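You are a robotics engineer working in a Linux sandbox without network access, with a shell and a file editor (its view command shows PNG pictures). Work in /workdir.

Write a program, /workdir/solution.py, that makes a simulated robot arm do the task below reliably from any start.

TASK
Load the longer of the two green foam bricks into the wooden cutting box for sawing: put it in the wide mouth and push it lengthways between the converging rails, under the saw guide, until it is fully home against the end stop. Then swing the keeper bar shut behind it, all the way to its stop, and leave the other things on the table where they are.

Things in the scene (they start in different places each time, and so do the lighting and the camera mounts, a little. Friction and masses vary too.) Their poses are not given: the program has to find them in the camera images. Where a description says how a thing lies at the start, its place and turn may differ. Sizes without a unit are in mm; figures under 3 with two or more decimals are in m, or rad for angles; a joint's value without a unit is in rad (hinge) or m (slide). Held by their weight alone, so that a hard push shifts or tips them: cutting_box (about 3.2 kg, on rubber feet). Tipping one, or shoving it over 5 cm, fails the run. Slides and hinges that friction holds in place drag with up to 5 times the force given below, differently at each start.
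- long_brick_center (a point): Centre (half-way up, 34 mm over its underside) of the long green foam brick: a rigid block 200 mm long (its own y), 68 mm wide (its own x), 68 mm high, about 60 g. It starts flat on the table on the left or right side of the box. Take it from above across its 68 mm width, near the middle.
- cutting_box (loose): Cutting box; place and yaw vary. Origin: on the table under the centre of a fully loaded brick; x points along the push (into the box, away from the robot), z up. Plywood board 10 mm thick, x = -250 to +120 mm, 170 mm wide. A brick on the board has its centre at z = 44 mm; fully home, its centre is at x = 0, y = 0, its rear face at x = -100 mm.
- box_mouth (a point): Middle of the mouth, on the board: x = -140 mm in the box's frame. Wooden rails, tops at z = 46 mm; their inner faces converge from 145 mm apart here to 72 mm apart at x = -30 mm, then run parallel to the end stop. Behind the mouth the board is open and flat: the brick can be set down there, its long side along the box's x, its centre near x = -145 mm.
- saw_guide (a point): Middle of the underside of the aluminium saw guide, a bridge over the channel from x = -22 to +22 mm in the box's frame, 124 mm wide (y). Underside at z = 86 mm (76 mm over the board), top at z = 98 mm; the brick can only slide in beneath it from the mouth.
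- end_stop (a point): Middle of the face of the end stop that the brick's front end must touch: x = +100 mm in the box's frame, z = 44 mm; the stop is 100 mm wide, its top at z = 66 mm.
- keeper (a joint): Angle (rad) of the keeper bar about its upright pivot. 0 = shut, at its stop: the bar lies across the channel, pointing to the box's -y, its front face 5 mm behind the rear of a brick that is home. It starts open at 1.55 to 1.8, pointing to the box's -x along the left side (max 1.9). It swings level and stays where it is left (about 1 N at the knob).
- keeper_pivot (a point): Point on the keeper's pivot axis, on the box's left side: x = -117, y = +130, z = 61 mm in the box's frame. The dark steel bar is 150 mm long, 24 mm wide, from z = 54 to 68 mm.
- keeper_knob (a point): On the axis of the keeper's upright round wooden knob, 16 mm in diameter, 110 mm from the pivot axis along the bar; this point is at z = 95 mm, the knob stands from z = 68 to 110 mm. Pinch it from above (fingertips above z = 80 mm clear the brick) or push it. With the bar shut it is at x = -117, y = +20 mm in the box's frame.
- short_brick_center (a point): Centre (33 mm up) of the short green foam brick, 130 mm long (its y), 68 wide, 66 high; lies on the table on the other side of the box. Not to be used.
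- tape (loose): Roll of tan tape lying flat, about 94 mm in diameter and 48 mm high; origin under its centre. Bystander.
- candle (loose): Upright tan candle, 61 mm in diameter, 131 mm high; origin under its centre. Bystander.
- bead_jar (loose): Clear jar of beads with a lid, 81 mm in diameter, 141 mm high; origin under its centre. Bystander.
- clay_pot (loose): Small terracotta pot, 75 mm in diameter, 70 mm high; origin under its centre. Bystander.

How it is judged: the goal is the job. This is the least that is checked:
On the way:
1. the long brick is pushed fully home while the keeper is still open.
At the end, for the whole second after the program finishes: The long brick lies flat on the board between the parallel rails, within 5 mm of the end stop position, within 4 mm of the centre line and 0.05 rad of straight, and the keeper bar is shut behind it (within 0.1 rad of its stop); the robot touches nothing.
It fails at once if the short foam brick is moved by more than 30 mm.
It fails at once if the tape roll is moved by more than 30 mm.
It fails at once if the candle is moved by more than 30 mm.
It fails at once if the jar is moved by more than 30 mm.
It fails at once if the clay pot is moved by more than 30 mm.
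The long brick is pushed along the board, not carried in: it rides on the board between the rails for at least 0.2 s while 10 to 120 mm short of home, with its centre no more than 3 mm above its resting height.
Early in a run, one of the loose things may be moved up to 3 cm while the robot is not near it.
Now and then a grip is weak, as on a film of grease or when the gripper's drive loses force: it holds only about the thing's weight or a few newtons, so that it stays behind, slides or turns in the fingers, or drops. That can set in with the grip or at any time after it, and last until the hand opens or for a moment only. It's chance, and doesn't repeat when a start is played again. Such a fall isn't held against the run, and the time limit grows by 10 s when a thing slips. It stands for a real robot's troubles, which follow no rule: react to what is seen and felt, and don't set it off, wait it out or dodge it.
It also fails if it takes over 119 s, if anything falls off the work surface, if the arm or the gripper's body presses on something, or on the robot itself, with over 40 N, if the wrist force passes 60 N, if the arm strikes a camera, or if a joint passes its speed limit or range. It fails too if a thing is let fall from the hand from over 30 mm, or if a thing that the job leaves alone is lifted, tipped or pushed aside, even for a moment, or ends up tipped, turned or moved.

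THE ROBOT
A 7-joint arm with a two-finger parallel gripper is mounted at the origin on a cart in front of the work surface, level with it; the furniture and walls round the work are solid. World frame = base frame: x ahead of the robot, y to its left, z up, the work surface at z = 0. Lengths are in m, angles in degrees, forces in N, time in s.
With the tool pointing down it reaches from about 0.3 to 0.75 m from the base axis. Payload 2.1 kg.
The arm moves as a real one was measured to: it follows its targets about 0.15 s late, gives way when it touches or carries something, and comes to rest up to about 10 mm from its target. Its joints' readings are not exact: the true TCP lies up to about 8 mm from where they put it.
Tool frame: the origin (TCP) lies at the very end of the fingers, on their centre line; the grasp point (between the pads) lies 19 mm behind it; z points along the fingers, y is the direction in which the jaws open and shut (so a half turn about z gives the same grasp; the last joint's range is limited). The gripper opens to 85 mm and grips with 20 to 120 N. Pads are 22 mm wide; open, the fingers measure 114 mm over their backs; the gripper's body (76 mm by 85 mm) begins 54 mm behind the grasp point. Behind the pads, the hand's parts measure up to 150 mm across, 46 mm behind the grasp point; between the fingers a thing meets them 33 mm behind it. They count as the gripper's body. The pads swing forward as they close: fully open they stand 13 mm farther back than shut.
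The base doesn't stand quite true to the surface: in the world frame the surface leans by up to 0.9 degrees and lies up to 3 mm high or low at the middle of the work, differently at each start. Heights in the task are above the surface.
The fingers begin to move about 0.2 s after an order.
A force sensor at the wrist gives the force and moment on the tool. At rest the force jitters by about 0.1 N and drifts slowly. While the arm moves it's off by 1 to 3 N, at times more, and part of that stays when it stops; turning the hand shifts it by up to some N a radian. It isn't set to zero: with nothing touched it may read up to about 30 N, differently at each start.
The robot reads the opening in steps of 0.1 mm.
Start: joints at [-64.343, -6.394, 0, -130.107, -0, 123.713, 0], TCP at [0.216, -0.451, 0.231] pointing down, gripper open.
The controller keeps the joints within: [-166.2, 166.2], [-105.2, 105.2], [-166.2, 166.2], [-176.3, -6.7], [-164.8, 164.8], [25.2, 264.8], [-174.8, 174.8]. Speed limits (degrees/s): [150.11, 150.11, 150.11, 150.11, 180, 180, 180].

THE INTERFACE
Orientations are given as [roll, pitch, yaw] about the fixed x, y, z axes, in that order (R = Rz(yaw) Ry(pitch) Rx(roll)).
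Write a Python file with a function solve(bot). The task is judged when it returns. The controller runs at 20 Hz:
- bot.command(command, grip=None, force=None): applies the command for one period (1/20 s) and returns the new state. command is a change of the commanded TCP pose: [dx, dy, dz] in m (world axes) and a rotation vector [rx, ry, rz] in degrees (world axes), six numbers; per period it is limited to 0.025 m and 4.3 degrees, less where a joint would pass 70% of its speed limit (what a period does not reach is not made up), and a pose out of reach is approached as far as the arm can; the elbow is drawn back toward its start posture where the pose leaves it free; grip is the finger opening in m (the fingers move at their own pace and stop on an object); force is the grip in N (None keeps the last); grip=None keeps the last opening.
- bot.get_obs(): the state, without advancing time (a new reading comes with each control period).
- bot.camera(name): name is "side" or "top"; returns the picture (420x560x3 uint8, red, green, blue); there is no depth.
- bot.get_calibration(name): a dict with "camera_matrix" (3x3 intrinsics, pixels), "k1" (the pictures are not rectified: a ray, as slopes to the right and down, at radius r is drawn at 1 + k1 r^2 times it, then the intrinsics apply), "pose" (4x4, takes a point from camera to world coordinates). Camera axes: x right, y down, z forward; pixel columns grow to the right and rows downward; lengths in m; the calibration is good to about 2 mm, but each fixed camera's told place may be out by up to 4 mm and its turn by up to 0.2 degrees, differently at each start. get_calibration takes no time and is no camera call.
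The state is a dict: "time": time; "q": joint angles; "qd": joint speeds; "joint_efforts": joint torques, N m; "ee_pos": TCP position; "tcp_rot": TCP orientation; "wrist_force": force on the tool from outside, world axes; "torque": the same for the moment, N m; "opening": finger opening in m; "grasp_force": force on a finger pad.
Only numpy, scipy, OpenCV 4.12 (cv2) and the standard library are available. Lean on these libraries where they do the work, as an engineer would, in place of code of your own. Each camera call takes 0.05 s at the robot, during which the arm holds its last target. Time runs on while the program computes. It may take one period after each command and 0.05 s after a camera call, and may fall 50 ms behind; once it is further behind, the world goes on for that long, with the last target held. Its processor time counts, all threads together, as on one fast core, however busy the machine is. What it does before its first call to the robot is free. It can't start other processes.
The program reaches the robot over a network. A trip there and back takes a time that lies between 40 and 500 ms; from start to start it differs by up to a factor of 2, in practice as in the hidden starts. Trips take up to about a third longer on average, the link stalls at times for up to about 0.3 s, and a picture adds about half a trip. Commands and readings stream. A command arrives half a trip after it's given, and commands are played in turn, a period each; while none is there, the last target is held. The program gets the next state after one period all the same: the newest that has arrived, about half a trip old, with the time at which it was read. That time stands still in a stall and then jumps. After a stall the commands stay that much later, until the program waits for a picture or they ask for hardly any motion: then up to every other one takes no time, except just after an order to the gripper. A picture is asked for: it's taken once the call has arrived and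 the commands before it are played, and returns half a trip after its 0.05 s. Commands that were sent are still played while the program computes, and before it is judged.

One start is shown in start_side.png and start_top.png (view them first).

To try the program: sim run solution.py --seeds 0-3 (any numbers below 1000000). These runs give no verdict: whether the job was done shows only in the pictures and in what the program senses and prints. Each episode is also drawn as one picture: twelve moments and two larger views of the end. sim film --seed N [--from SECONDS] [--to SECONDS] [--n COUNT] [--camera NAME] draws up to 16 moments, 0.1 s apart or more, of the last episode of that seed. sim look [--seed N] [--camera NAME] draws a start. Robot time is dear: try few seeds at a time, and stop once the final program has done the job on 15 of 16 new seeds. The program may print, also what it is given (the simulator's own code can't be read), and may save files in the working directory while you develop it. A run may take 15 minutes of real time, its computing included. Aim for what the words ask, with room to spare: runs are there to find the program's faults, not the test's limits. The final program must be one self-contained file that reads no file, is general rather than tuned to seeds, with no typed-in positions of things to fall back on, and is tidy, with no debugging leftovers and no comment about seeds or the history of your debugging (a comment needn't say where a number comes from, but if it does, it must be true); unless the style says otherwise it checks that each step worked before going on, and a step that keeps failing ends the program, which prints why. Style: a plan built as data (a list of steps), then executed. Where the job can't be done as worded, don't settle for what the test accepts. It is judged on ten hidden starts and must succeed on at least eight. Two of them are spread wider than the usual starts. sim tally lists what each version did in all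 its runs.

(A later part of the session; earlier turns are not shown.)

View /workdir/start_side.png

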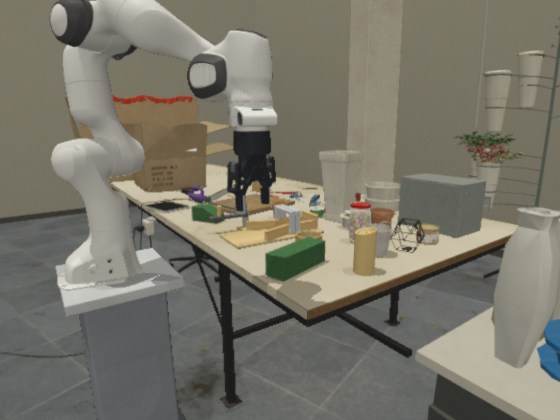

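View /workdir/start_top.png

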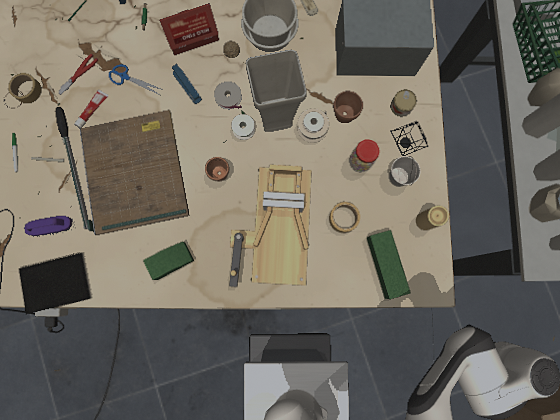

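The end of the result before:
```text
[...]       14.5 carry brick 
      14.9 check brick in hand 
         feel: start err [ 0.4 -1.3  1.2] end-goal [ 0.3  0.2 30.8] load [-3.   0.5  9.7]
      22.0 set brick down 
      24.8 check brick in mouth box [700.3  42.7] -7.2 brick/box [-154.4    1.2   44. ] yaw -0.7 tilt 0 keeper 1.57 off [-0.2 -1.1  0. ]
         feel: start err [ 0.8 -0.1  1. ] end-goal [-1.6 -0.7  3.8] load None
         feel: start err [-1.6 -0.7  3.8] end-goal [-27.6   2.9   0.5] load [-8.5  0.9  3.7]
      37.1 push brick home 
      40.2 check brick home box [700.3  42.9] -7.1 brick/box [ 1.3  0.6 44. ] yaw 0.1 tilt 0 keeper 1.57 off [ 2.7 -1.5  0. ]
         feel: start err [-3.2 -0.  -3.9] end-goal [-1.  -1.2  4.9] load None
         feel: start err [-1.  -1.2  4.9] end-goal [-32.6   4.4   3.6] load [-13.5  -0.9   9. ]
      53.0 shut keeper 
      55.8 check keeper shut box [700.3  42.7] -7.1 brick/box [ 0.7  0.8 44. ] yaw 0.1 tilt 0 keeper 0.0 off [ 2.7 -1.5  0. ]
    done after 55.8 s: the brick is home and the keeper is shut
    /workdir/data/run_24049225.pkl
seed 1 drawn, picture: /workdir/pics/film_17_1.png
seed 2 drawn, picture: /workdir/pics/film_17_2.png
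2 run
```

View /workdir/pics/film_17_1.png

```bash
cd /workdir/dev; cat > lg.py <<'E'
import pickle,sys,numpy as np
np.set_printoptions(precision=1,suppress=True,linewidth=220,floatmode='fixed')
L,IM=pickle.load(open(sys.argv[1],'rb'));a,b,k=map(float,sys.argv[2:5]);f0=None
for i,l in enumerate(L):
    if a<=l[1]<=b:
        if f0 is None:f0,t0=l[6],l[7]
        if i%k==0:print('%.2f'%l[1],l[0][:6],'tg',l[2]*1e3,'trim',l[3]*1e3,'err',(l[4]-l[2])*1e3,'F',l[6]-f0,'T',(l[7]-t0)*10,'rp',np.array([(l[5][0])%360-180,l[5][1],l[5][2]]),'%.1f %.0f'%(l[8]*1e3,l[9]))
E
python3 lg.py ../data/run_24078382.pkl 13 27 4;echo; python3 lg.py ../data/run_24078382.pkl 62.5 72 3; sim film --seed 1 --from 14 --to 25 --n 12 --camera side
```

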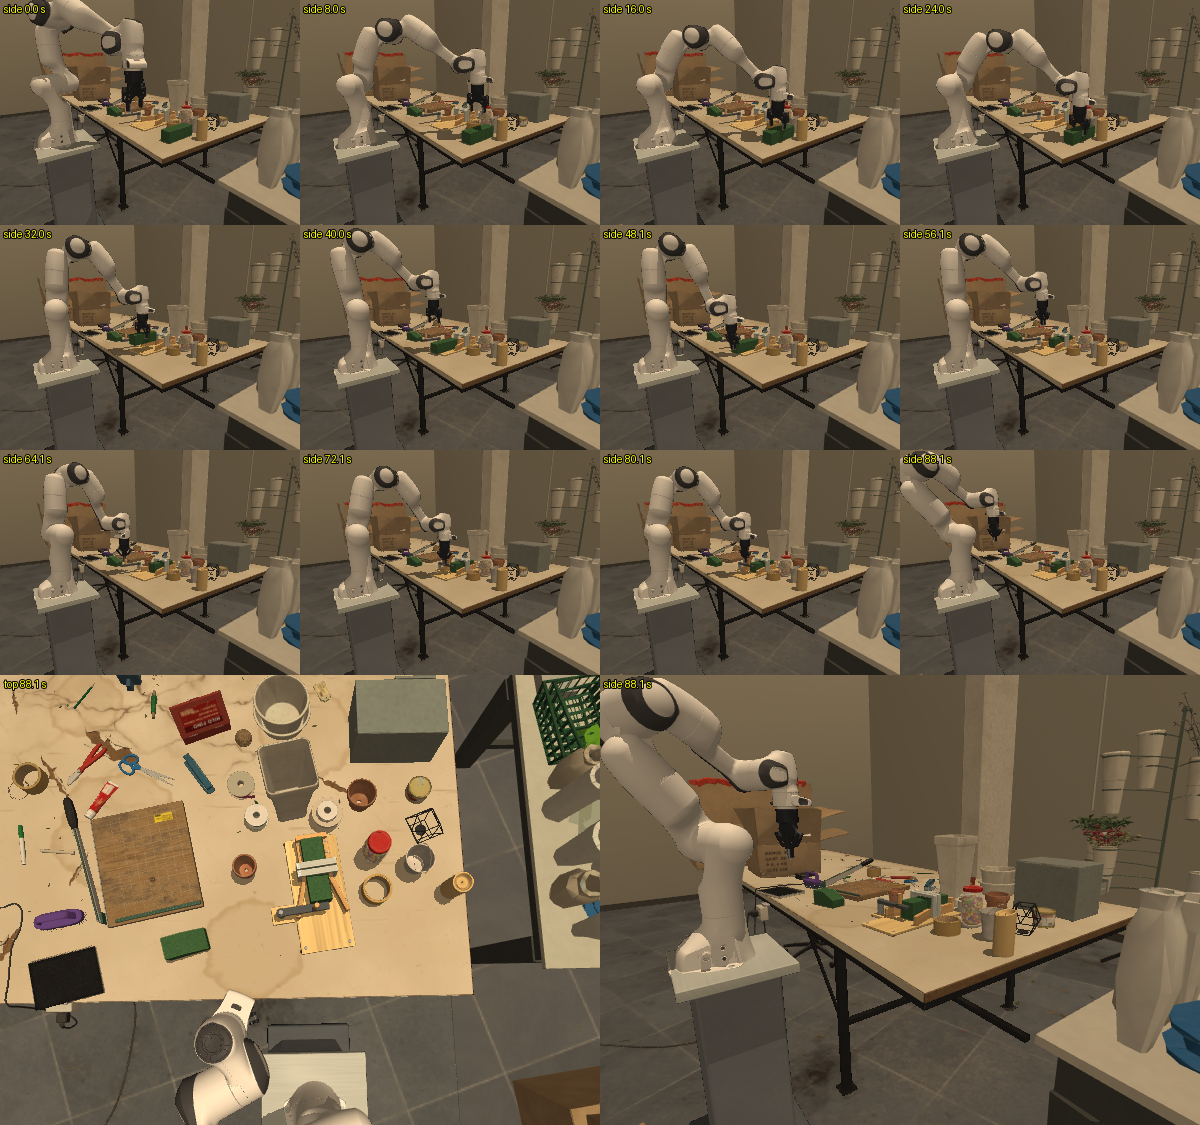

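```text
13.38 stradd tg [ 537.5 -365.2   88.0] trim [ 0.8 -3.1  2.9] err [ 0.4 -1.5  0.1] F [0.0 0.0 0.0] T [0.0 0.0 0.0] rp [0.8 0.0 5.4] 85.0 0
13.57 stradd tg [ 537.5 -365.2   85.1] trim [ 0.8 -3.1  2.9] err [ 0.6 -1.3  3.1] F [0.0 0.0 0.0] T [ 0.3 -0.0 -0.1] rp [0.8 0.0 5.4] 85.0 0
13.77 stradd tg [ 537.5 -365.2   79.2] trim [ 0.7 -2.8  2.9] err [ 0.6 -1.3  9.0] F [ 0.1  0.0 -0.1] T [ 0.1 -0.0 -0.1] rp [0.8 0.0 5.4] 85.0 0
13.92 stradd tg [ 537.5 -365.2   73.3] trim [ 0.6 -2.6  2.9] err [ 0.6 -1.3 14.9] F [-0.0  0.1 -0.0] T [0.2 0.0 0.0] rp [0.8 0.0 5.4] 85.0 0
14.12 stradd tg [ 537.5 -365.2   67.4] trim [ 0.5 -2.3  2.9] err [-0.4 -0.8 19.8] F [ 0.2 -0.2 -0.0] T [ 0.1 -0.1 -0.0] rp [0.8 0.2 5.4] 85.0 0
14.38 stradd tg [ 537.5 -365.2   61.5] trim [ 0.8 -2.4  2.9] err [-3.0  1.1 19.1] F [-0.2 -0.1  0.4] T [ 0.2 -0.1 -0.0] rp [1.1 0.6 5.5] 85.0 0
14.58 stradd tg [ 537.5 -365.2   55.6] trim [ 1.4 -2.6  2.9] err [-3.1  1.3 18.4] F [-0.2  0.2 -0.1] T [ 0.2 -0.1  0.1] rp [1.1 0.6 5.5] 85.0 0
14.76 stradd tg [ 537.5 -365.2   49.7] trim [ 2.0 -2.9  2.9] err [-3.0  1.3 19.2] F [ 0.3  0.1 -0.0] T [ 0.1 -0.0 -0.1] rp [1.1 0.6 5.5] 85.0 0
14.94 stradd tg [ 537.5 -365.2   43.8] trim [ 2.6 -3.1  2.9] err [-2.7  1.2 19.8] F [-0.3 -0.3 -0.2] T [ 0.1 -0.2 -0.1] rp [1.1 0.6 5.5] 85.0 0
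15.13 stradd tg [ 537.5 -365.2   37.9] trim [ 3.1 -3.2  2.9] err [-2.4 -0.2 24.8] F [-1.5 -0.1  6.0] T [-1.8  3.9 -0.6] rp [0.9 0.5 5.4] 85.0 3
15.38 stradd tg [ 537.5 -365.2   56.0] trim [ 3.3 -3.2  2.9] err [-2.0 -2.2  5.9] F [-2.2 -0.8 11.1] T [-5.2  6.7 -1.0] rp [0.6 0.3 5.4] 85.0 6
15.53 stradd tg [ 537.5 -365.2   68.8] trim [ 0.8 -0.8  0.7] err [-1.8 -4.1 -7.6] F [-3.4 -1.0 14.6] T [-8.2  8.5 -1.3] rp [0.4 0.2 5.3] 85.0 7
15.76 stradd tg [ 537.5 -365.2   84.6] trim [-0.0  0.0  0.0] err [ -1.1  -6.2 -23.5] F [-2.9 -1.0  9.5] T [-6.3  7.0 -1.1] rp [0.1 0.0 5.2] 85.0 5
15.94 stradd tg [ 537.6 -366.0   87.0] trim [-0.0  0.0  0.0] err [  2.5  -3.4 -24.4] F [ 0.4 -0.2  0.2] T [ 0.4 -0.0 -0.1] rp [-0.0 -0.2  5.5] 85.0 0
16.17 stradd tg [ 538.0 -370.4   84.1] trim [0.0 0.0 0.0] err [  5.2   1.6 -15.7] F [-0.3  0.5 -0.6] T [ 0.3  0.2 -0.1] rp [-0.4 -0.5  5.7] 85.0 0
16.37 stradd tg [ 538.1 -372.2   83.0] trim [0.0 0.0 0.0] err [5.9 2.7 1.3] F [-0.2 -0.1  0.6] T [ 0.4  0.3 -0.1] rp [-0.6 -0.8  5.7] 85.0 0
16.57 stradd tg [ 538.1 -372.2   83.0] trim [0.0 0.0 0.0] err [3.7 2.5 2.3] F [ 0.1  0.3 -0.4] T [ 0.6  0.2 -0.1] rp [-0.5 -0.6  5.6] 85.0 0
16.77 stradd tg [ 538.1 -372.2   83.0] trim [0.0 0.0 0.0] err [ 1.1 -0.0  1.6] F [-0.1 -0.2 -0.0] T [ 0.4  0.3 -0.1] rp [-0.6 -0.4  5.4] 85.0 0
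16.95 stradd tg [ 538.1 -372.2   83.0] trim [0.0 0.0 0.0] err [ 0.7 -0.4  1.4] F [-0.1 -0.2 -0.0] T [ 0.4  0.2 -0.2] rp [-0.6 -0.4  5.3] 85.0 0
17.17 stradd tg [ 538.1 -372.2   83.0] trim [-0.7  0.4 -1.4] err [ 0.7 -0.4  1.4] F [ 0.0 -0.1 -0.1] T [ 0.5  0.1 -0.0] rp [-0.6 -0.4  5.3] 85.0 0
17.38 stradd tg [ 538.1 -372.2   80.1] trim [-0.8  0.4 -1.4] err [ 0.8 -0.4  4.3] F [ 0.0 -0.0 -0.1] T [ 0.5  0.1 -0.1] rp [-0.6 -0.4  5.3] 85.0 0
17.54 stradd tg [ 538.1 -372.2   74.3] trim [-0.9  0.4 -1.4] err [ 0.7 -0.3  9.8] F [0.1 0.2 0.1] T [0.6 0.1 0.0] rp [-0.5 -0.3  5.3] 85.0 0
17.78 stradd tg [ 538.1 -372.2   68.4] trim [-1.0  0.5 -1.4] err [ 0.1  0.1 14.1] F [0.1 0.0 0.2] T [ 0.4  0.1 -0.0] rp [-0.5 -0.2  5.3] 85.0 0
17.98 stradd tg [ 538.1 -372.2   62.6] trim [-0.9  0.4 -1.4] err [-1.5  1.2 15.5] F [ 0.0 -0.1  0.2] T [ 0.4  0.0 -0.0] rp [-0.2  0.1  5.3] 85.0 0
18.12 stradd tg [ 538.1 -372.2   56.8] trim [-0.5  0.1 -1.4] err [-3.0  2.3 16.6] F [ 0.4 -0.1  0.1] T [ 0.3 -0.1 -0.1] rp [0.1 0.4 5.3] 85.0 0
18.38 stradd tg [ 538.1 -372.2   50.9] trim [ 0.3 -0.5 -1.4] err [-5.4  3.9 15.2] F [ 0.1 -0.1  0.2] T [ 0.3 -0.1 -0.1] rp [0.5 0.9 5.3] 85.0 0
18.57 stradd tg [ 538.1 -372.2   45.1] trim [ 1.3 -1.3 -1.4] err [-5.5  3.6 17.3] F [-1.1 -0.1  3.9] T [-0.8  2.0 -0.4] rp [0.5 0.9 5.3] 85.0 2
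18.78 stradd tg [ 538.1 -372.2   39.3] trim [ 2.4 -1.9 -1.4] err [-5.2  2.3 22.4] F [-1.9  0.1  7.8] T [-2.9  4.2 -0.6] rp [0.3 0.7 5.2] 85.0 4
18.98 stradd tg [ 538.1 -372.2   62.5] trim [ 2.0 -1.5 -1.0] err [-4.8  0.0 -1.7] F [-2.6 -0.7 11.9] T [-6.3  6.2 -1.0] rp [0.1 0.5 5.1] 85.0 6
19.18 stradd tg [ 538.1 -372.2   76.4] trim [0.0 0.0 0.0] err [ -4.3  -2.7 -16.6] F [-3.8 -2.0 15.6] T [-10.4   9.1  -1.4] rp [-0.2  0.3  5.0] 85.0 8
19.34 stradd tg [ 538.1 -372.2   86.7] trim [0.0 0.0 0.0] err [ -2.8  -4.5 -26.1] F [-1.3 -0.5  3.0] T [-1.8  2.9 -0.4] rp [-0.4  0.2  4.9] 85.0 2
19.58 stradd tg [ 538.4 -375.0   85.2] trim [0.0 0.0 0.0] err [  1.4  -0.6 -21.5] F [-0.1 -0.1 -1.0] T [0.8 0.2 0.1] rp [-0.7 -0.1  5.2] 85.0 0
19.72 stradd tg [ 538.7 -378.9   83.1] trim [0.0 0.0 0.0] err [  3.4   1.8 -10.9] F [-0.2 -0.3 -0.2] T [ 0.6 -0.1 -0.1] rp [-0.9 -0.5  5.2] 85.0 0
19.98 stradd tg [ 538.7 -379.1   83.0] trim [0.0 0.0 0.0] err [3.0 2.1 2.3] F [-0.0 -0.2 -0.4] T [ 0.4 -0.0 -0.1] rp [-0.9 -0.5  5.2] 85.0 0
20.18 stradd tg [ 538.7 -379.1   83.0] trim [0.0 0.0 0.0] err [1.8 1.4 2.0] F [0.1 0.1 0.1] T [ 0.7  0.1 -0.1] rp [-0.9 -0.3  5.1] 85.0 0
20.37 stradd tg [ 538.7 -379.1   83.0] trim [0.0 0.0 0.0] err [ 0.5 -0.1  1.2] F [-0.0 -0.2 -0.2] T [ 0.6  0.3 -0.0] rp [-0.9 -0.3  5.0] 85.0 0
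20.57 stradd tg [ 538.7 -379.1   83.0] trim [-0.3  0.1 -0.7] err [ 0.4 -0.1  1.1] F [ 0.0 -0.1 -0.2] T [0.6 0.2 0.0] rp [-0.9 -0.3  5.0] 85.0 0
20.77 stradd tg [ 538.7 -379.1   81.5] trim [-0.4  0.1 -1.1] err [ 0.4 -0.1  2.6] F [ 0.1 -0.1 -0.0] T [ 0.5  0.2 -0.1] rp [-0.9 -0.3  5.0] 85.0 0
20.98 stradd tg [ 538.7 -379.1   75.7] trim [-0.5  0.1 -1.1] err [ 0.4 -0.0  8.3] F [ 0.1 -0.1 -0.0] T [ 0.6  0.1 -0.0] rp [-0.9 -0.3  5.0] 85.0 0
21.17 stradd tg [ 538.7 -379.1   69.9] trim [-0.5  0.1 -1.1] err [ 0.1  0.1 13.3] F [ 0.0 -0.1 -0.2] T [ 0.5  0.1 -0.1] rp [-0.9 -0.2  5.0] 85.0 0
21.38 stradd tg [ 538.7 -379.1   64.1] trim [-0.5  0.0 -1.1] err [-0.9  0.9 15.7] F [-0.2 -0.5  0.1] T [ 0.4  0.0 -0.1] rp [-0.7  0.0  5.0] 85.0 0
21.52 stradd tg [ 538.7 -379.1   58.2] trim [-0.2 -0.2 -1.1] err [-2.6  2.0 16.5] F [-0.2 -0.1 -0.1] T [ 0.4 -0.1 -0.1] rp [-0.4  0.4  5.0] 85.0 0
21.77 stradd tg [ 538.7 -379.1   52.4] trim [ 0.5 -0.7 -1.1] err [-4.8  3.5 15.6] F [ 0.1 -0.2  0.2] T [ 0.4 -0.2 -0.0] rp [-0.0  0.8  5.0] 85.0 0
21.98 stradd tg [ 538.7 -379.1   46.6] trim [ 1.6 -1.5 -1.1] err [-6.2  4.6 15.7] F [-0.2 -0.4  0.1] T [ 0.3 -0.2 -0.0] rp [0.2 1.1 5.0] 85.0 0
22.18 stradd tg [ 538.7 -379.1   40.7] trim [ 2.8 -2.4 -1.1] err [-6.2  4.6 15.9] F [ 0.1  0.2 -0.2] T [ 0.3 -0.4 -0.1] rp [0.3 1.1 5.0] 85.0 0
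22.38 stradd tg [ 538.7 -379.1   34.9] trim [ 4.0 -3.3 -1.1] err [-5.7  4.3 15.9] F [-0.1 -0.3  0.1] T [ 0.3 -0.2 -0.0] rp [0.3 1.1 5.0] 85.0 0
22.56 stradd tg [ 538.7 -379.1   32.0] trim [ 5.0 -4.0 -1.1] err [-4.7  3.6 13.7] F [0.3 0.0 0.1] T [ 0.3 -0.3 -0.1] rp [0.2 1.1 5.0] 85.0 0
22.78 stradd tg [ 538.7 -379.1   32.0] trim [ 5.8 -4.7 -1.1] err [-3.3  2.6  7.2] F [0.0 0.1 0.2] T [ 0.3 -0.2 -0.1] rp [0.3 1.1 5.0] 85.0 0
22.98 stradd tg [ 538.7 -379.1   32.0] trim [ 6.4 -5.1 -1.1] err [-2.1  1.8  1.8] F [0.1 0.0 0.0] T [ 0.3 -0.3 -0.0] rp [0.3 1.1 5.0] 85.0 0
23.16 grip b tg [ 538.7 -379.1   32.0] trim [ 6.6 -5.3 -1.1] err [-0.5  0.7  0.9] F [ 0.1 -0.2 -0.2] T [ 0.3 -0.2 -0.1] rp [0.2 1.0 5.0] 85.0 0
23.36 grip b tg [ 538.7 -379.1   32.0] trim [ 6.6 -5.3 -1.1] err [ 0.8 -0.3  1.9] F [-0.1 -0.0  0.1] T [ 0.4 -0.3 -0.1] rp [0.1 0.9 5.0] 85.0 0
23.58 grip b tg [ 538.7 -379.1   32.0] trim [ 6.6 -5.3 -1.1] err [ 1.2 -0.6  1.6] F [-0.2  0.1 -0.1] T [ 0.4 -0.2 -0.1] rp [0.1 0.9 5.0] 85.0 0
23.73 grip b tg [ 538.7 -379.1   32.0] trim [ 6.6 -5.3 -1.1] err [ 1.4 -0.9  1.5] F [-0.0  0.0 -0.2] T [ 0.4 -0.2  0.0] rp [0.1 0.9 5.0] 72.8 0
23.98 grip b tg [ 538.7 -379.1   32.0] trim [ 6.6 -5.3 -1.1] err [ 2.2 -1.6  1.9] F [0.2 0.4 1.6] T [ 1.1 -0.1  0.1] rp [-0.0  0.8  5.0] 67.6 34
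24.18 carry  tg [ 538.7 -379.1   34.0] trim [ 1.6 -1.3 -0.3] err [ 2.2 -1.6 -0.1] F [0.1 0.1 0.7] T [0.3 0.2 0.0] rp [-0.0  0.8  5.0] 67.6 34
24.38 carry  tg [ 538.7 -379.1   42.9] trim [ 0.0 -0.0  0.0] err [ 2.2 -1.6 -9.0] F [0.1 0.1 0.7] T [ 0.3  0.2 -0.0] rp [0.0 0.8 5.0] 67.6 34
24.56 carry  tg [ 538.7 -379.1   58.0] trim [ 0.0 -0.0  0.0] err [  2.2  -1.6 -24.1] F [0.2 0.0 0.9] T [-0.3 -0.3 -0.1] rp [0.0 0.8 5.0] 67.6 34
24.78 carry  tg [ 538.7 -379.1   78.1] trim [ 0.0 -0.0  0.0] err [  2.4  -1.7 -43.8] F [ 0.1  0.3 -1.5] T [0.4 0.1 0.0] rp [-0.0  0.8  5.0] 67.6 34
24.94 carry  tg [ 538.7 -379.1  101.6] trim [ 0.0 -0.0  0.0] err [  4.9  -3.4 -60.3] F [ 0.1  0.1 -1.8] T [0.5 0.2 0.0] rp [-0.4  0.3  5.0] 67.6 34
25.17 carry  tg [ 538.7 -379.1  126.3] trim [ 0.0 -0.0  0.0] err [  8.3  -5.8 -63.5] F [ 0.3 -0.2 -0.7] T [ 0.5  0.2 -0.0] rp [-1.0 -0.4  5.0] 67.6 34
25.38 carry  tg [ 538.7 -379.1  150.2] trim [ 0.0 -0.0  0.0] err [  7.7  -5.5 -66.0] F [-0.3  0.4 -1.1] T [ 0.7  0.3 -0.2] rp [-1.0 -0.4  5.0] 67.6 34
25.54 carry  tg [ 538.7 -379.1  171.4] trim [ 0.0 -0.0  0.0] err [  6.8  -5.0 -68.0] F [ 0.0 -0.5 -1.9] T [ 0.6  0.4 -0.0] rp [-1.1 -0.4  4.9] 67.6 34
25.74 carry  tg [ 538.7 -379.1  187.9] trim [ 0.0 -0.0  0.0] err [  5.2  -4.1 -58.6] F [ 0.1 -0.7 -1.3] T [ 0.6  0.3 -0.0] rp [-1.1 -0.5  4.9] 67.6 34
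25.96 carry  tg [ 538.7 -379.1  198.4] trim [ 0.0 -0.0  0.0] err [  4.4  -3.7 -43.4] F [ 0.1 -0.2 -0.1] T [ 0.6  0.3 -0.0] rp [-1.1 -0.5  4.9] 67.6 34
26.18 carry  tg [ 538.7 -379.1  202.0] trim [ 0.0 -0.0  0.0] err [  4.1  -3.6 -26.3] F [ 0.3 -0.1 -0.9] T [ 0.6  0.3 -0.1] rp [-1.1 -0.4  4.9] 67.6 34
26.95 carry  tg [ 538.7 -378.7  202.0] trim [ 0.0 -0.0  0.0] err [ 3.2 -3.6 -4.8] F [ 0.0 -0.1 -0.7] T [ 0.5  0.2 -0.1] rp [-1.0 -0.2  4.8] 67.6 34

62.50 shut k tg [465.5 136.8 105.3] trim [ 4.0 -0.8  3.7] err [ 1.5  0.2 22.5] F [0.0 0.0 0.0] T [0.0 0.0 0.0] rp [  -1.1    0.4 -104.8] 0.0 0
62.66 shut k tg [465.5 136.8 100.0] trim [ 3.9 -0.8  3.7] err [-0.5 -0.6 25.6] F [0.0 0.2 0.1] T [0.0 0.1 0.1] rp [  -1.3    0.2 -104.8] 0.0 0
62.83 shut k tg [465.5 136.8  94.8] trim [ 4.0 -0.7  3.7] err [-2.0 -1.4 25.2] F [ 0.0  0.3 -0.0] T [ 0.0 -0.0  0.1] rp [  -1.6    0.0 -104.8] 0.0 0
62.96 shut k tg [465.5 136.8  89.5] trim [ 4.3 -0.5  3.7] err [-2.0 -1.4 25.5] F [ 0.1 -0.1  0.7] T [ 0.1 -0.1  0.1] rp [  -1.7    0.0 -104.8] 0.0 0
63.12 shut k tg [465.5 136.8  86.0] trim [ 4.6 -0.3  3.7] err [-2.1 -1.3 23.1] F [ 0.2 -0.1  0.4] T [ 0.1 -0.1  0.0] rp [  -1.7    0.0 -104.7] 0.0 0
63.27 shut k tg [465.5 136.8  86.0] trim [ 4.9 -0.1  3.7] err [-2.1 -1.3 18.0] F [ 0.3 -0.0  0.3] T [0.1 0.0 0.1] rp [  -1.7    0.0 -104.7] 0.0 0
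63.43 shut k tg [465.5 136.8  86.0] trim [5.2 0.1 3.7] err [-1.9 -1.2 12.4] F [-0.1  0.0  0.1] T [ 0.0 -0.1  0.2] rp [  -1.7    0.0 -104.7] 0.0 0
63.53 shut k tg [465.5 136.8  86.0] trim [5.5 0.2 3.7] err [-1.7 -1.0  8.9] F [0.2 0.0 0.1] T [ 0.0 -0.1  0.0] rp [  -1.7    0.0 -104.7] 0.0 0
63.70 shut k tg [465.5 136.8  86.0] trim [5.7 0.4 3.7] err [-1.3 -0.8  4.6] F [0.2 0.1 0.3] T [ 0.0 -0.0  0.1] rp [  -1.7    0.0 -104.7] 0.0 0
63.87 shut k tg [463.7 132.6  86.0] trim [5.7 0.4 3.4] err [0.9 3.6 4.4] F [0.2 0.1 0.3] T [ 0.0 -0.1  0.1] rp [  -1.6    0.1 -104.7] 0.0 0
64.02 shut k tg [461.2 126.2  86.0] trim [5.8 0.3 2.8] err [ 3.4 10.1  4.4] F [0.2 0.2 0.2] T [ 0.1  0.0 -0.1] rp [  -1.6    0.0 -104.7] 0.0 0
64.18 shut k tg [459.2 119.7  86.0] trim [5.9 0.3 2.2] err [ 5.6 16.7  4.5] F [0.2 0.0 0.3] T [-0.0 -0.1  0.1] rp [  -1.5    0.0 -104.7] 0.0 0
64.33 shut k tg [457.6 113.0  86.0] trim [5.9 0.3 1.5] err [ 7.4 23.0  4.5] F [-0.0  0.4  0.2] T [ 0.4 -0.0  0.1] rp [  -1.5    0.0 -104.6] 0.0 0
64.47 shut k tg [456.3 106.3  86.0] trim [5.9 0.3 0.9] err [ 8.2 25.8  3.5] F [-0.1  0.4 -0.1] T [ 0.3 -0.2  0.0] rp [  -1.6   -0.2 -103.0] 0.0 0
64.62 shut k tg [455.5  99.5  86.0] trim [5.7 0.4 0.5] err [ 7.5 26.0  0.9] F [0.8 0.2 0.2] T [ 0.2 -0.1  0.0] rp [  -1.7   -0.2 -100.0] 0.0 0
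64.78 shut k tg [455.1  92.7  86.0] trim [5.4 0.5 0.5] err [ 6.8 27.0 -1.5] F [ 0.5 -0.2  0.5] T [ 0.2  0.1 -0.1] rp [ -1.8  -0.2 -96.6] 0.0 0
64.90 shut k tg [455.2  85.8  86.0] trim [5.0 0.6 0.8] err [ 6.3 29.6 -2.7] F [0.2 1.3 1.3] T [ 3.3  1.2 -0.4] rp [ -1.8  -0.1 -93.6] 0.0 1
65.07 shut k tg [455.6  79.0  86.0] trim [4.5 0.7 1.2] err [ 4.8 29.7 -3.3] F [-0.1  0.8  0.8] T [ 3.3  1.6 -0.4] rp [ -1.8  -0.0 -89.7] 0.0 1
65.23 shut k tg [456.5  72.2  86.0] trim [4.0 0.7 1.7] err [ 3.0 28.4 -3.3] F [0.3 1.4 0.3] T [ 3.2  0.9 -0.4] rp [ -1.8   0.1 -85.8] 0.0 1
65.38 shut k tg [457.8  65.4  86.0] trim [3.4 0.8 2.2] err [ 1.3 28.6 -3.3] F [ 0.8  0.7 -0.2] T [ 3.2  0.5 -0.4] rp [ -1.8   0.2 -82.5] 0.0 1
65.49 shut k tg [459.5  58.8  86.0] trim [2.9 0.8 2.7] err [-0.4 30.0 -3.3] F [ 0.4  1.9 -0.2] T [ 3.3  0.1 -0.5] rp [ -1.7   0.3 -79.7] -0.0 1
65.67 shut k tg [461.6  52.3  86.0] trim [2.3 0.8 3.1] err [-2.0 28.3 -3.2] F [ 1.8  2.1 -0.4] T [ 3.7 -0.9 -0.5] rp [ -1.6   0.4 -75.4] -0.0 1
65.83 shut k tg [464.1  45.9  86.0] trim [1.7 0.7 3.6] err [-3.8 28.0 -3.0] F [ 1.0  1.9 -0.7] T [ 3.7 -0.4 -0.5] rp [ -1.6   0.5 -71.9] -0.0 1
65.97 shut k tg [467.0  39.7  86.0] trim [1.2 0.7 4.0] err [-5.8 27.6 -2.5] F [ 1.5  1.0 -0.5] T [ 3.7  0.0 -0.7] rp [ -1.5   0.6 -68.3] -0.0 1
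66.12 shut k tg [470.2  33.7  86.0] trim [0.7 0.5 4.3] err [-7.9 27.0 -2.0] F [ 0.4  1.3 -0.6] T [ 3.8  0.0 -0.6] rp [ -1.4   0.7 -64.8] -0.0 1
66.27 shut k tg [473.9  27.9  86.0] trim [0.3 0.4 4.6] err [-10.5  26.6  -1.5] F [ 1.1  2.5 -0.5] T [ 3.8  0.2 -0.6] rp [ -1.3   0.7 -61.5] -0.0 1
66.42 shut k tg [477.8  22.3  86.0] trim [-0.0  0.3  4.8] err [-13.4  25.4  -1.0] F [2.1 2.4 0.3] T [ 3.9  0.4 -0.7] rp [ -1.2   0.8 -57.7] -0.0 1
66.58 shut k tg [482.1  17.0  86.0] trim [-0.1  0.3  4.9] err [-16.4  24.1  -0.4] F [1.1 2.1 0.1] T [ 3.9  1.0 -0.8] rp [ -1.0   0.8 -54.0] -0.0 1
66.73 shut k tg [486.8  11.9  86.0] trim [0.0 0.4 4.9] err [-18.8  22.9   0.7] F [ 0.9  2.2 -0.4] T [ 3.5  1.7 -0.8] rp [ -0.8   0.8 -50.5] 0.0 1
66.85 shut k tg [491.7   7.2  86.0] trim [0.3 0.5 4.7] err [-21.7  23.0   1.9] F [ 0.0  1.6 -1.0] T [ 3.2  2.3 -0.9] rp [ -0.7   0.7 -47.7] 0.0 1
67.02 shut k tg [496.9   2.7  86.0] trim [0.5 0.6 4.4] err [-23.5  21.2   3.9] F [ 0.5  1.7 -0.8] T [ 2.9  2.9 -1.0] rp [ -0.4   0.6 -43.8] 0.0 1
67.18 shut k tg [502.4  -1.4  86.0] trim [0.9 0.9 3.7] err [-25.0  19.4   5.9] F [ 0.7  2.1 -0.9] T [ 2.2  3.7 -0.9] rp [ -0.1   0.3 -39.9] 0.0 1
67.33 shut k tg [508.1  -5.2  86.0] trim [1.2 1.2 2.9] err [-26.5  18.3   6.2] F [-0.2  1.3 -0.3] T [ 0.8  5.2 -1.1] rp [  0.0   0.2 -36.6] -0.0 1
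67.43 shut k tg [514.0  -8.6  86.0] trim [1.5 1.4 2.0] err [-28.4  17.9   6.1] F [-0.3  0.5  0.2] T [ 0.1  5.6 -1.2] rp [  0.1   0.1 -34.1] -0.0 1
67.62 shut k tg [520.1 -11.7  86.0] trim [1.7 1.7 1.1] err [-27.1  15.2   5.9] F [-1.1  1.3  0.1] T [-0.5  5.8 -1.3] rp [  0.2  -0.2 -29.8] -0.0 1
67.76 shut k tg [526.5 -14.3  86.0] trim [1.8 1.8 0.3] err [-27.2  14.1   5.5] F [-0.3  0.9  0.9] T [-0.2  5.5 -1.3] rp [  0.3  -0.4 -26.5] -0.0 1
67.87 shut k tg [532.9 -16.6  86.0] trim [ 1.9  1.9 -0.5] err [-28.7  13.7   5.0] F [0.3 0.8 1.1] T [-0.1  5.5 -1.3] rp [  0.3  -0.5 -24.0] 0.0 1
68.04 shut k tg [539.5 -18.5  86.0] trim [ 1.9  1.9 -1.1] err [-27.1  11.6   4.1] F [0.3 1.6 1.3] T [ 0.1  5.4 -1.3] rp [  0.3  -0.8 -19.9] 0.0 1
68.22 shut k tg [546.2 -19.9  86.0] trim [ 1.8  1.8 -1.7] err [-25.7   9.4   3.2] F [0.9 1.2 1.4] T [ 0.1  5.2 -1.4] rp [  0.3  -1.0 -15.8] 0.0 1
68.38 shut k tg [548.9 -20.4  86.0] trim [ 1.8  1.6 -2.1] err [-21.5   7.4   2.4] F [0.5 1.8 1.0] T [-0.1  5.2 -1.3] rp [  0.2  -1.0 -12.1] 0.0 1
68.48 shut k tg [551.6 -20.8  86.0] trim [ 1.7  1.4 -2.4] err [-19.5   6.4   1.9] F [0.7 1.5 0.8] T [-0.2  5.2 -1.4] rp [ 0.2 -1.0 -9.6] 0.0 1
68.66 shut k tg [554.3 -21.1  86.0] trim [ 1.6  1.1 -2.7] err [-14.5   4.8   1.2] F [-0.1  1.6  1.6] T [-0.5  5.2 -1.4] rp [ 0.2 -1.0 -5.5] 0.0 1
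68.83 shut k tg [557.1 -21.4  86.0] trim [ 1.5  0.8 -2.8] err [-10.8   3.8   0.3] F [0.4 1.2 1.3] T [-0.4  4.8 -1.4] rp [ 0.2 -1.0 -2.3] 0.0 1
68.97 shut k tg [559.8 -21.6  86.0] trim [ 1.5  0.5 -2.8] err [-10.4   3.6  -0.6] F [0.3 1.7 1.4] T [-0.5  5.0 -1.5] rp [ 0.2 -1.0 -0.5] 0.0 1
69.12 shut k tg [562.5 -21.8  86.0] trim [ 1.4  0.1 -2.7] err [-10.8   3.4  -0.7] F [0.6 2.0 0.5] T [-0.2  4.9 -1.5] rp [ 0.2 -1.0  0.9] 0.0 1
69.26 shut k tg [565.3 -21.8  86.0] trim [ 1.4 -0.2 -2.6] err [-11.2   3.2  -0.8] F [0.3 1.9 0.9] T [ 0.0  5.0 -1.4] rp [ 0.2 -1.0  2.3] 0.0 1
69.42 shut k tg [568.0 -21.8  86.0] trim [ 1.3 -0.6 -2.5] err [-11.0   2.8  -0.8] F [0.2 1.7 0.9] T [ 0.5  5.0 -1.5] rp [ 0.2 -1.0  3.9] -0.0 1
69.58 shut k tg [570.7 -21.8  86.0] trim [ 1.3 -0.9 -2.4] err [-10.9   2.5  -0.8] F [-0.1  2.1  0.8] T [ 1.1  5.1 -1.4] rp [ 0.2 -1.0  5.4] -0.0 1
69.73 shut k tg [573.5 -21.6  86.0] trim [ 1.3 -1.2 -2.3] err [-11.3   2.2  -0.9] F [-1.7  2.4  3.2] T [ 0.5 10.9 -1.4] rp [ 0.2 -0.9  6.8] -0.0 2
69.87 shut k tg [576.2 -21.4  86.0] trim [ 1.3 -1.6 -2.2] err [-14.1   1.6  -0.7] F [-2.2  2.7  1.8] T [ 1.7 12.0 -1.2] rp [ 0.2 -0.6  8.0] -0.0 2
70.02 shut k tg [578.9 -21.2  86.0] trim [ 1.2 -1.8 -2.1] err [-16.8   1.1  -0.6] F [-3.6  2.8  2.4] T [ 1.4 16.1 -1.3] rp [ 0.2 -0.3  9.4] -0.0 3
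70.18 shut k tg [581.7 -20.8  86.0] trim [ 1.2 -2.1 -2.0] err [-19.5   0.4  -0.6] F [-5.5  2.5  2.8] T [ 1.1 20.4 -1.2] rp [ 0.3  0.1 11.0] -0.0 3
70.33 shut k tg [584.4 -20.4  86.0] trim [ 1.2 -2.2 -1.9] err [-22.2  -0.3  -0.4] F [-7.3  2.5  3.4] T [ 0.8 24.3 -1.1] rp [ 0.4  0.4 12.3] -0.0 4
70.44 shut k tg [587.1 -20.0  86.0] trim [ 1.2 -2.4 -1.8] err [-24.9  -1.0  -0.4] F [-8.6  2.7  3.5] T [ 0.5 27.5 -1.1] rp [ 0.4  0.7 13.4] -0.0 5
70.62 shut k tg [589.8 -19.4  86.0] trim [ 1.2 -2.5 -1.8] err [-27.6  -1.8  -0.3] F [-10.4   2.0   4.0] T [-0.0 32.2 -1.1] rp [ 0.5  1.1 15.0] -0.0 6
70.77 shut k tg [592.4 -18.8  86.0] trim [ 1.2 -2.5 -1.7] err [-30.3  -2.7  -0.2] F [-11.8   2.1   4.5] T [-1.0 36.4 -1.1] rp [ 0.6  1.4 16.5] -0.0 7
70.92 shut k tg [580.9 -18.2  86.0] trim [ 1.2 -2.5 -1.7] err [-18.4  -3.7  -0.1] F [-12.4   1.4   3.1] T [-1.8 35.6 -1.0] rp [ 0.7  1.7 17.9] -0.0 6
71.08 shut k tg [562.3 -17.5  86.0] trim [ 1.2 -2.5 -1.7] err [ 4.2 -4.6 -0.2] F [-11.3   0.9   3.8] T [-2.6 33.7 -1.1] rp [ 0.7  1.5 19.3] -0.0 6
71.22 shut k tg [556.6 -20.0  86.0] trim [ 0.3 -0.6 -0.4] err [13.8 -2.0 -0.3] F [-11.3   0.3   3.5] T [-3.5 33.3 -1.1] rp [ 0.6  1.4 20.7] -0.0 6
71.38 shut k tg [545.1 -25.0  86.0] trim [ 0.0 -0.0  0.0] err [27.2  3.0 -0.4] F [-9.1  0.7  5.1] T [-4.0 28.0 -1.2] rp [ 0.6  1.4 21.9] -0.0 5
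71.49 shut k tg [539.4 -27.5  86.0] trim [ 0.0 -0.0  0.0] err [31.9  5.4 -1.1] F [1.3 2.0 1.2] T [-1.5  2.7 -1.5] rp [ 0.7  1.4 22.3] 0.0 0
71.66 check  tg [539.4 -27.5  97.3] trim [ 0.0 -0.0  0.0] err [ 25.5   7.9 -18.1] F [2.2 2.5 0.1] T [ 0.2  1.6 -1.5] rp [ 0.8  1.5 22.6] 0.0 0
71.83 check  tg [539.4 -27.5 126.4] trim [0.0 0.0 0.0] err [ 15.6   6.9 -47.4] F [2.0 2.8 0.5] T [ 0.2  1.5 -1.4] rp [ 0.8  1.5 22.7] 0.0 0
71.92 check  tg [539.4 -27.5 160.6] trim [0.0 0.0 0.0] err [  9.5   4.4 -80.3] F [2.0 2.1 1.0] T [-0.1  1.7 -1.4] rp [ 0.8  1.5 22.7] 0.0 0
picture: /workdir/dev/pics/part_0_1.png
```

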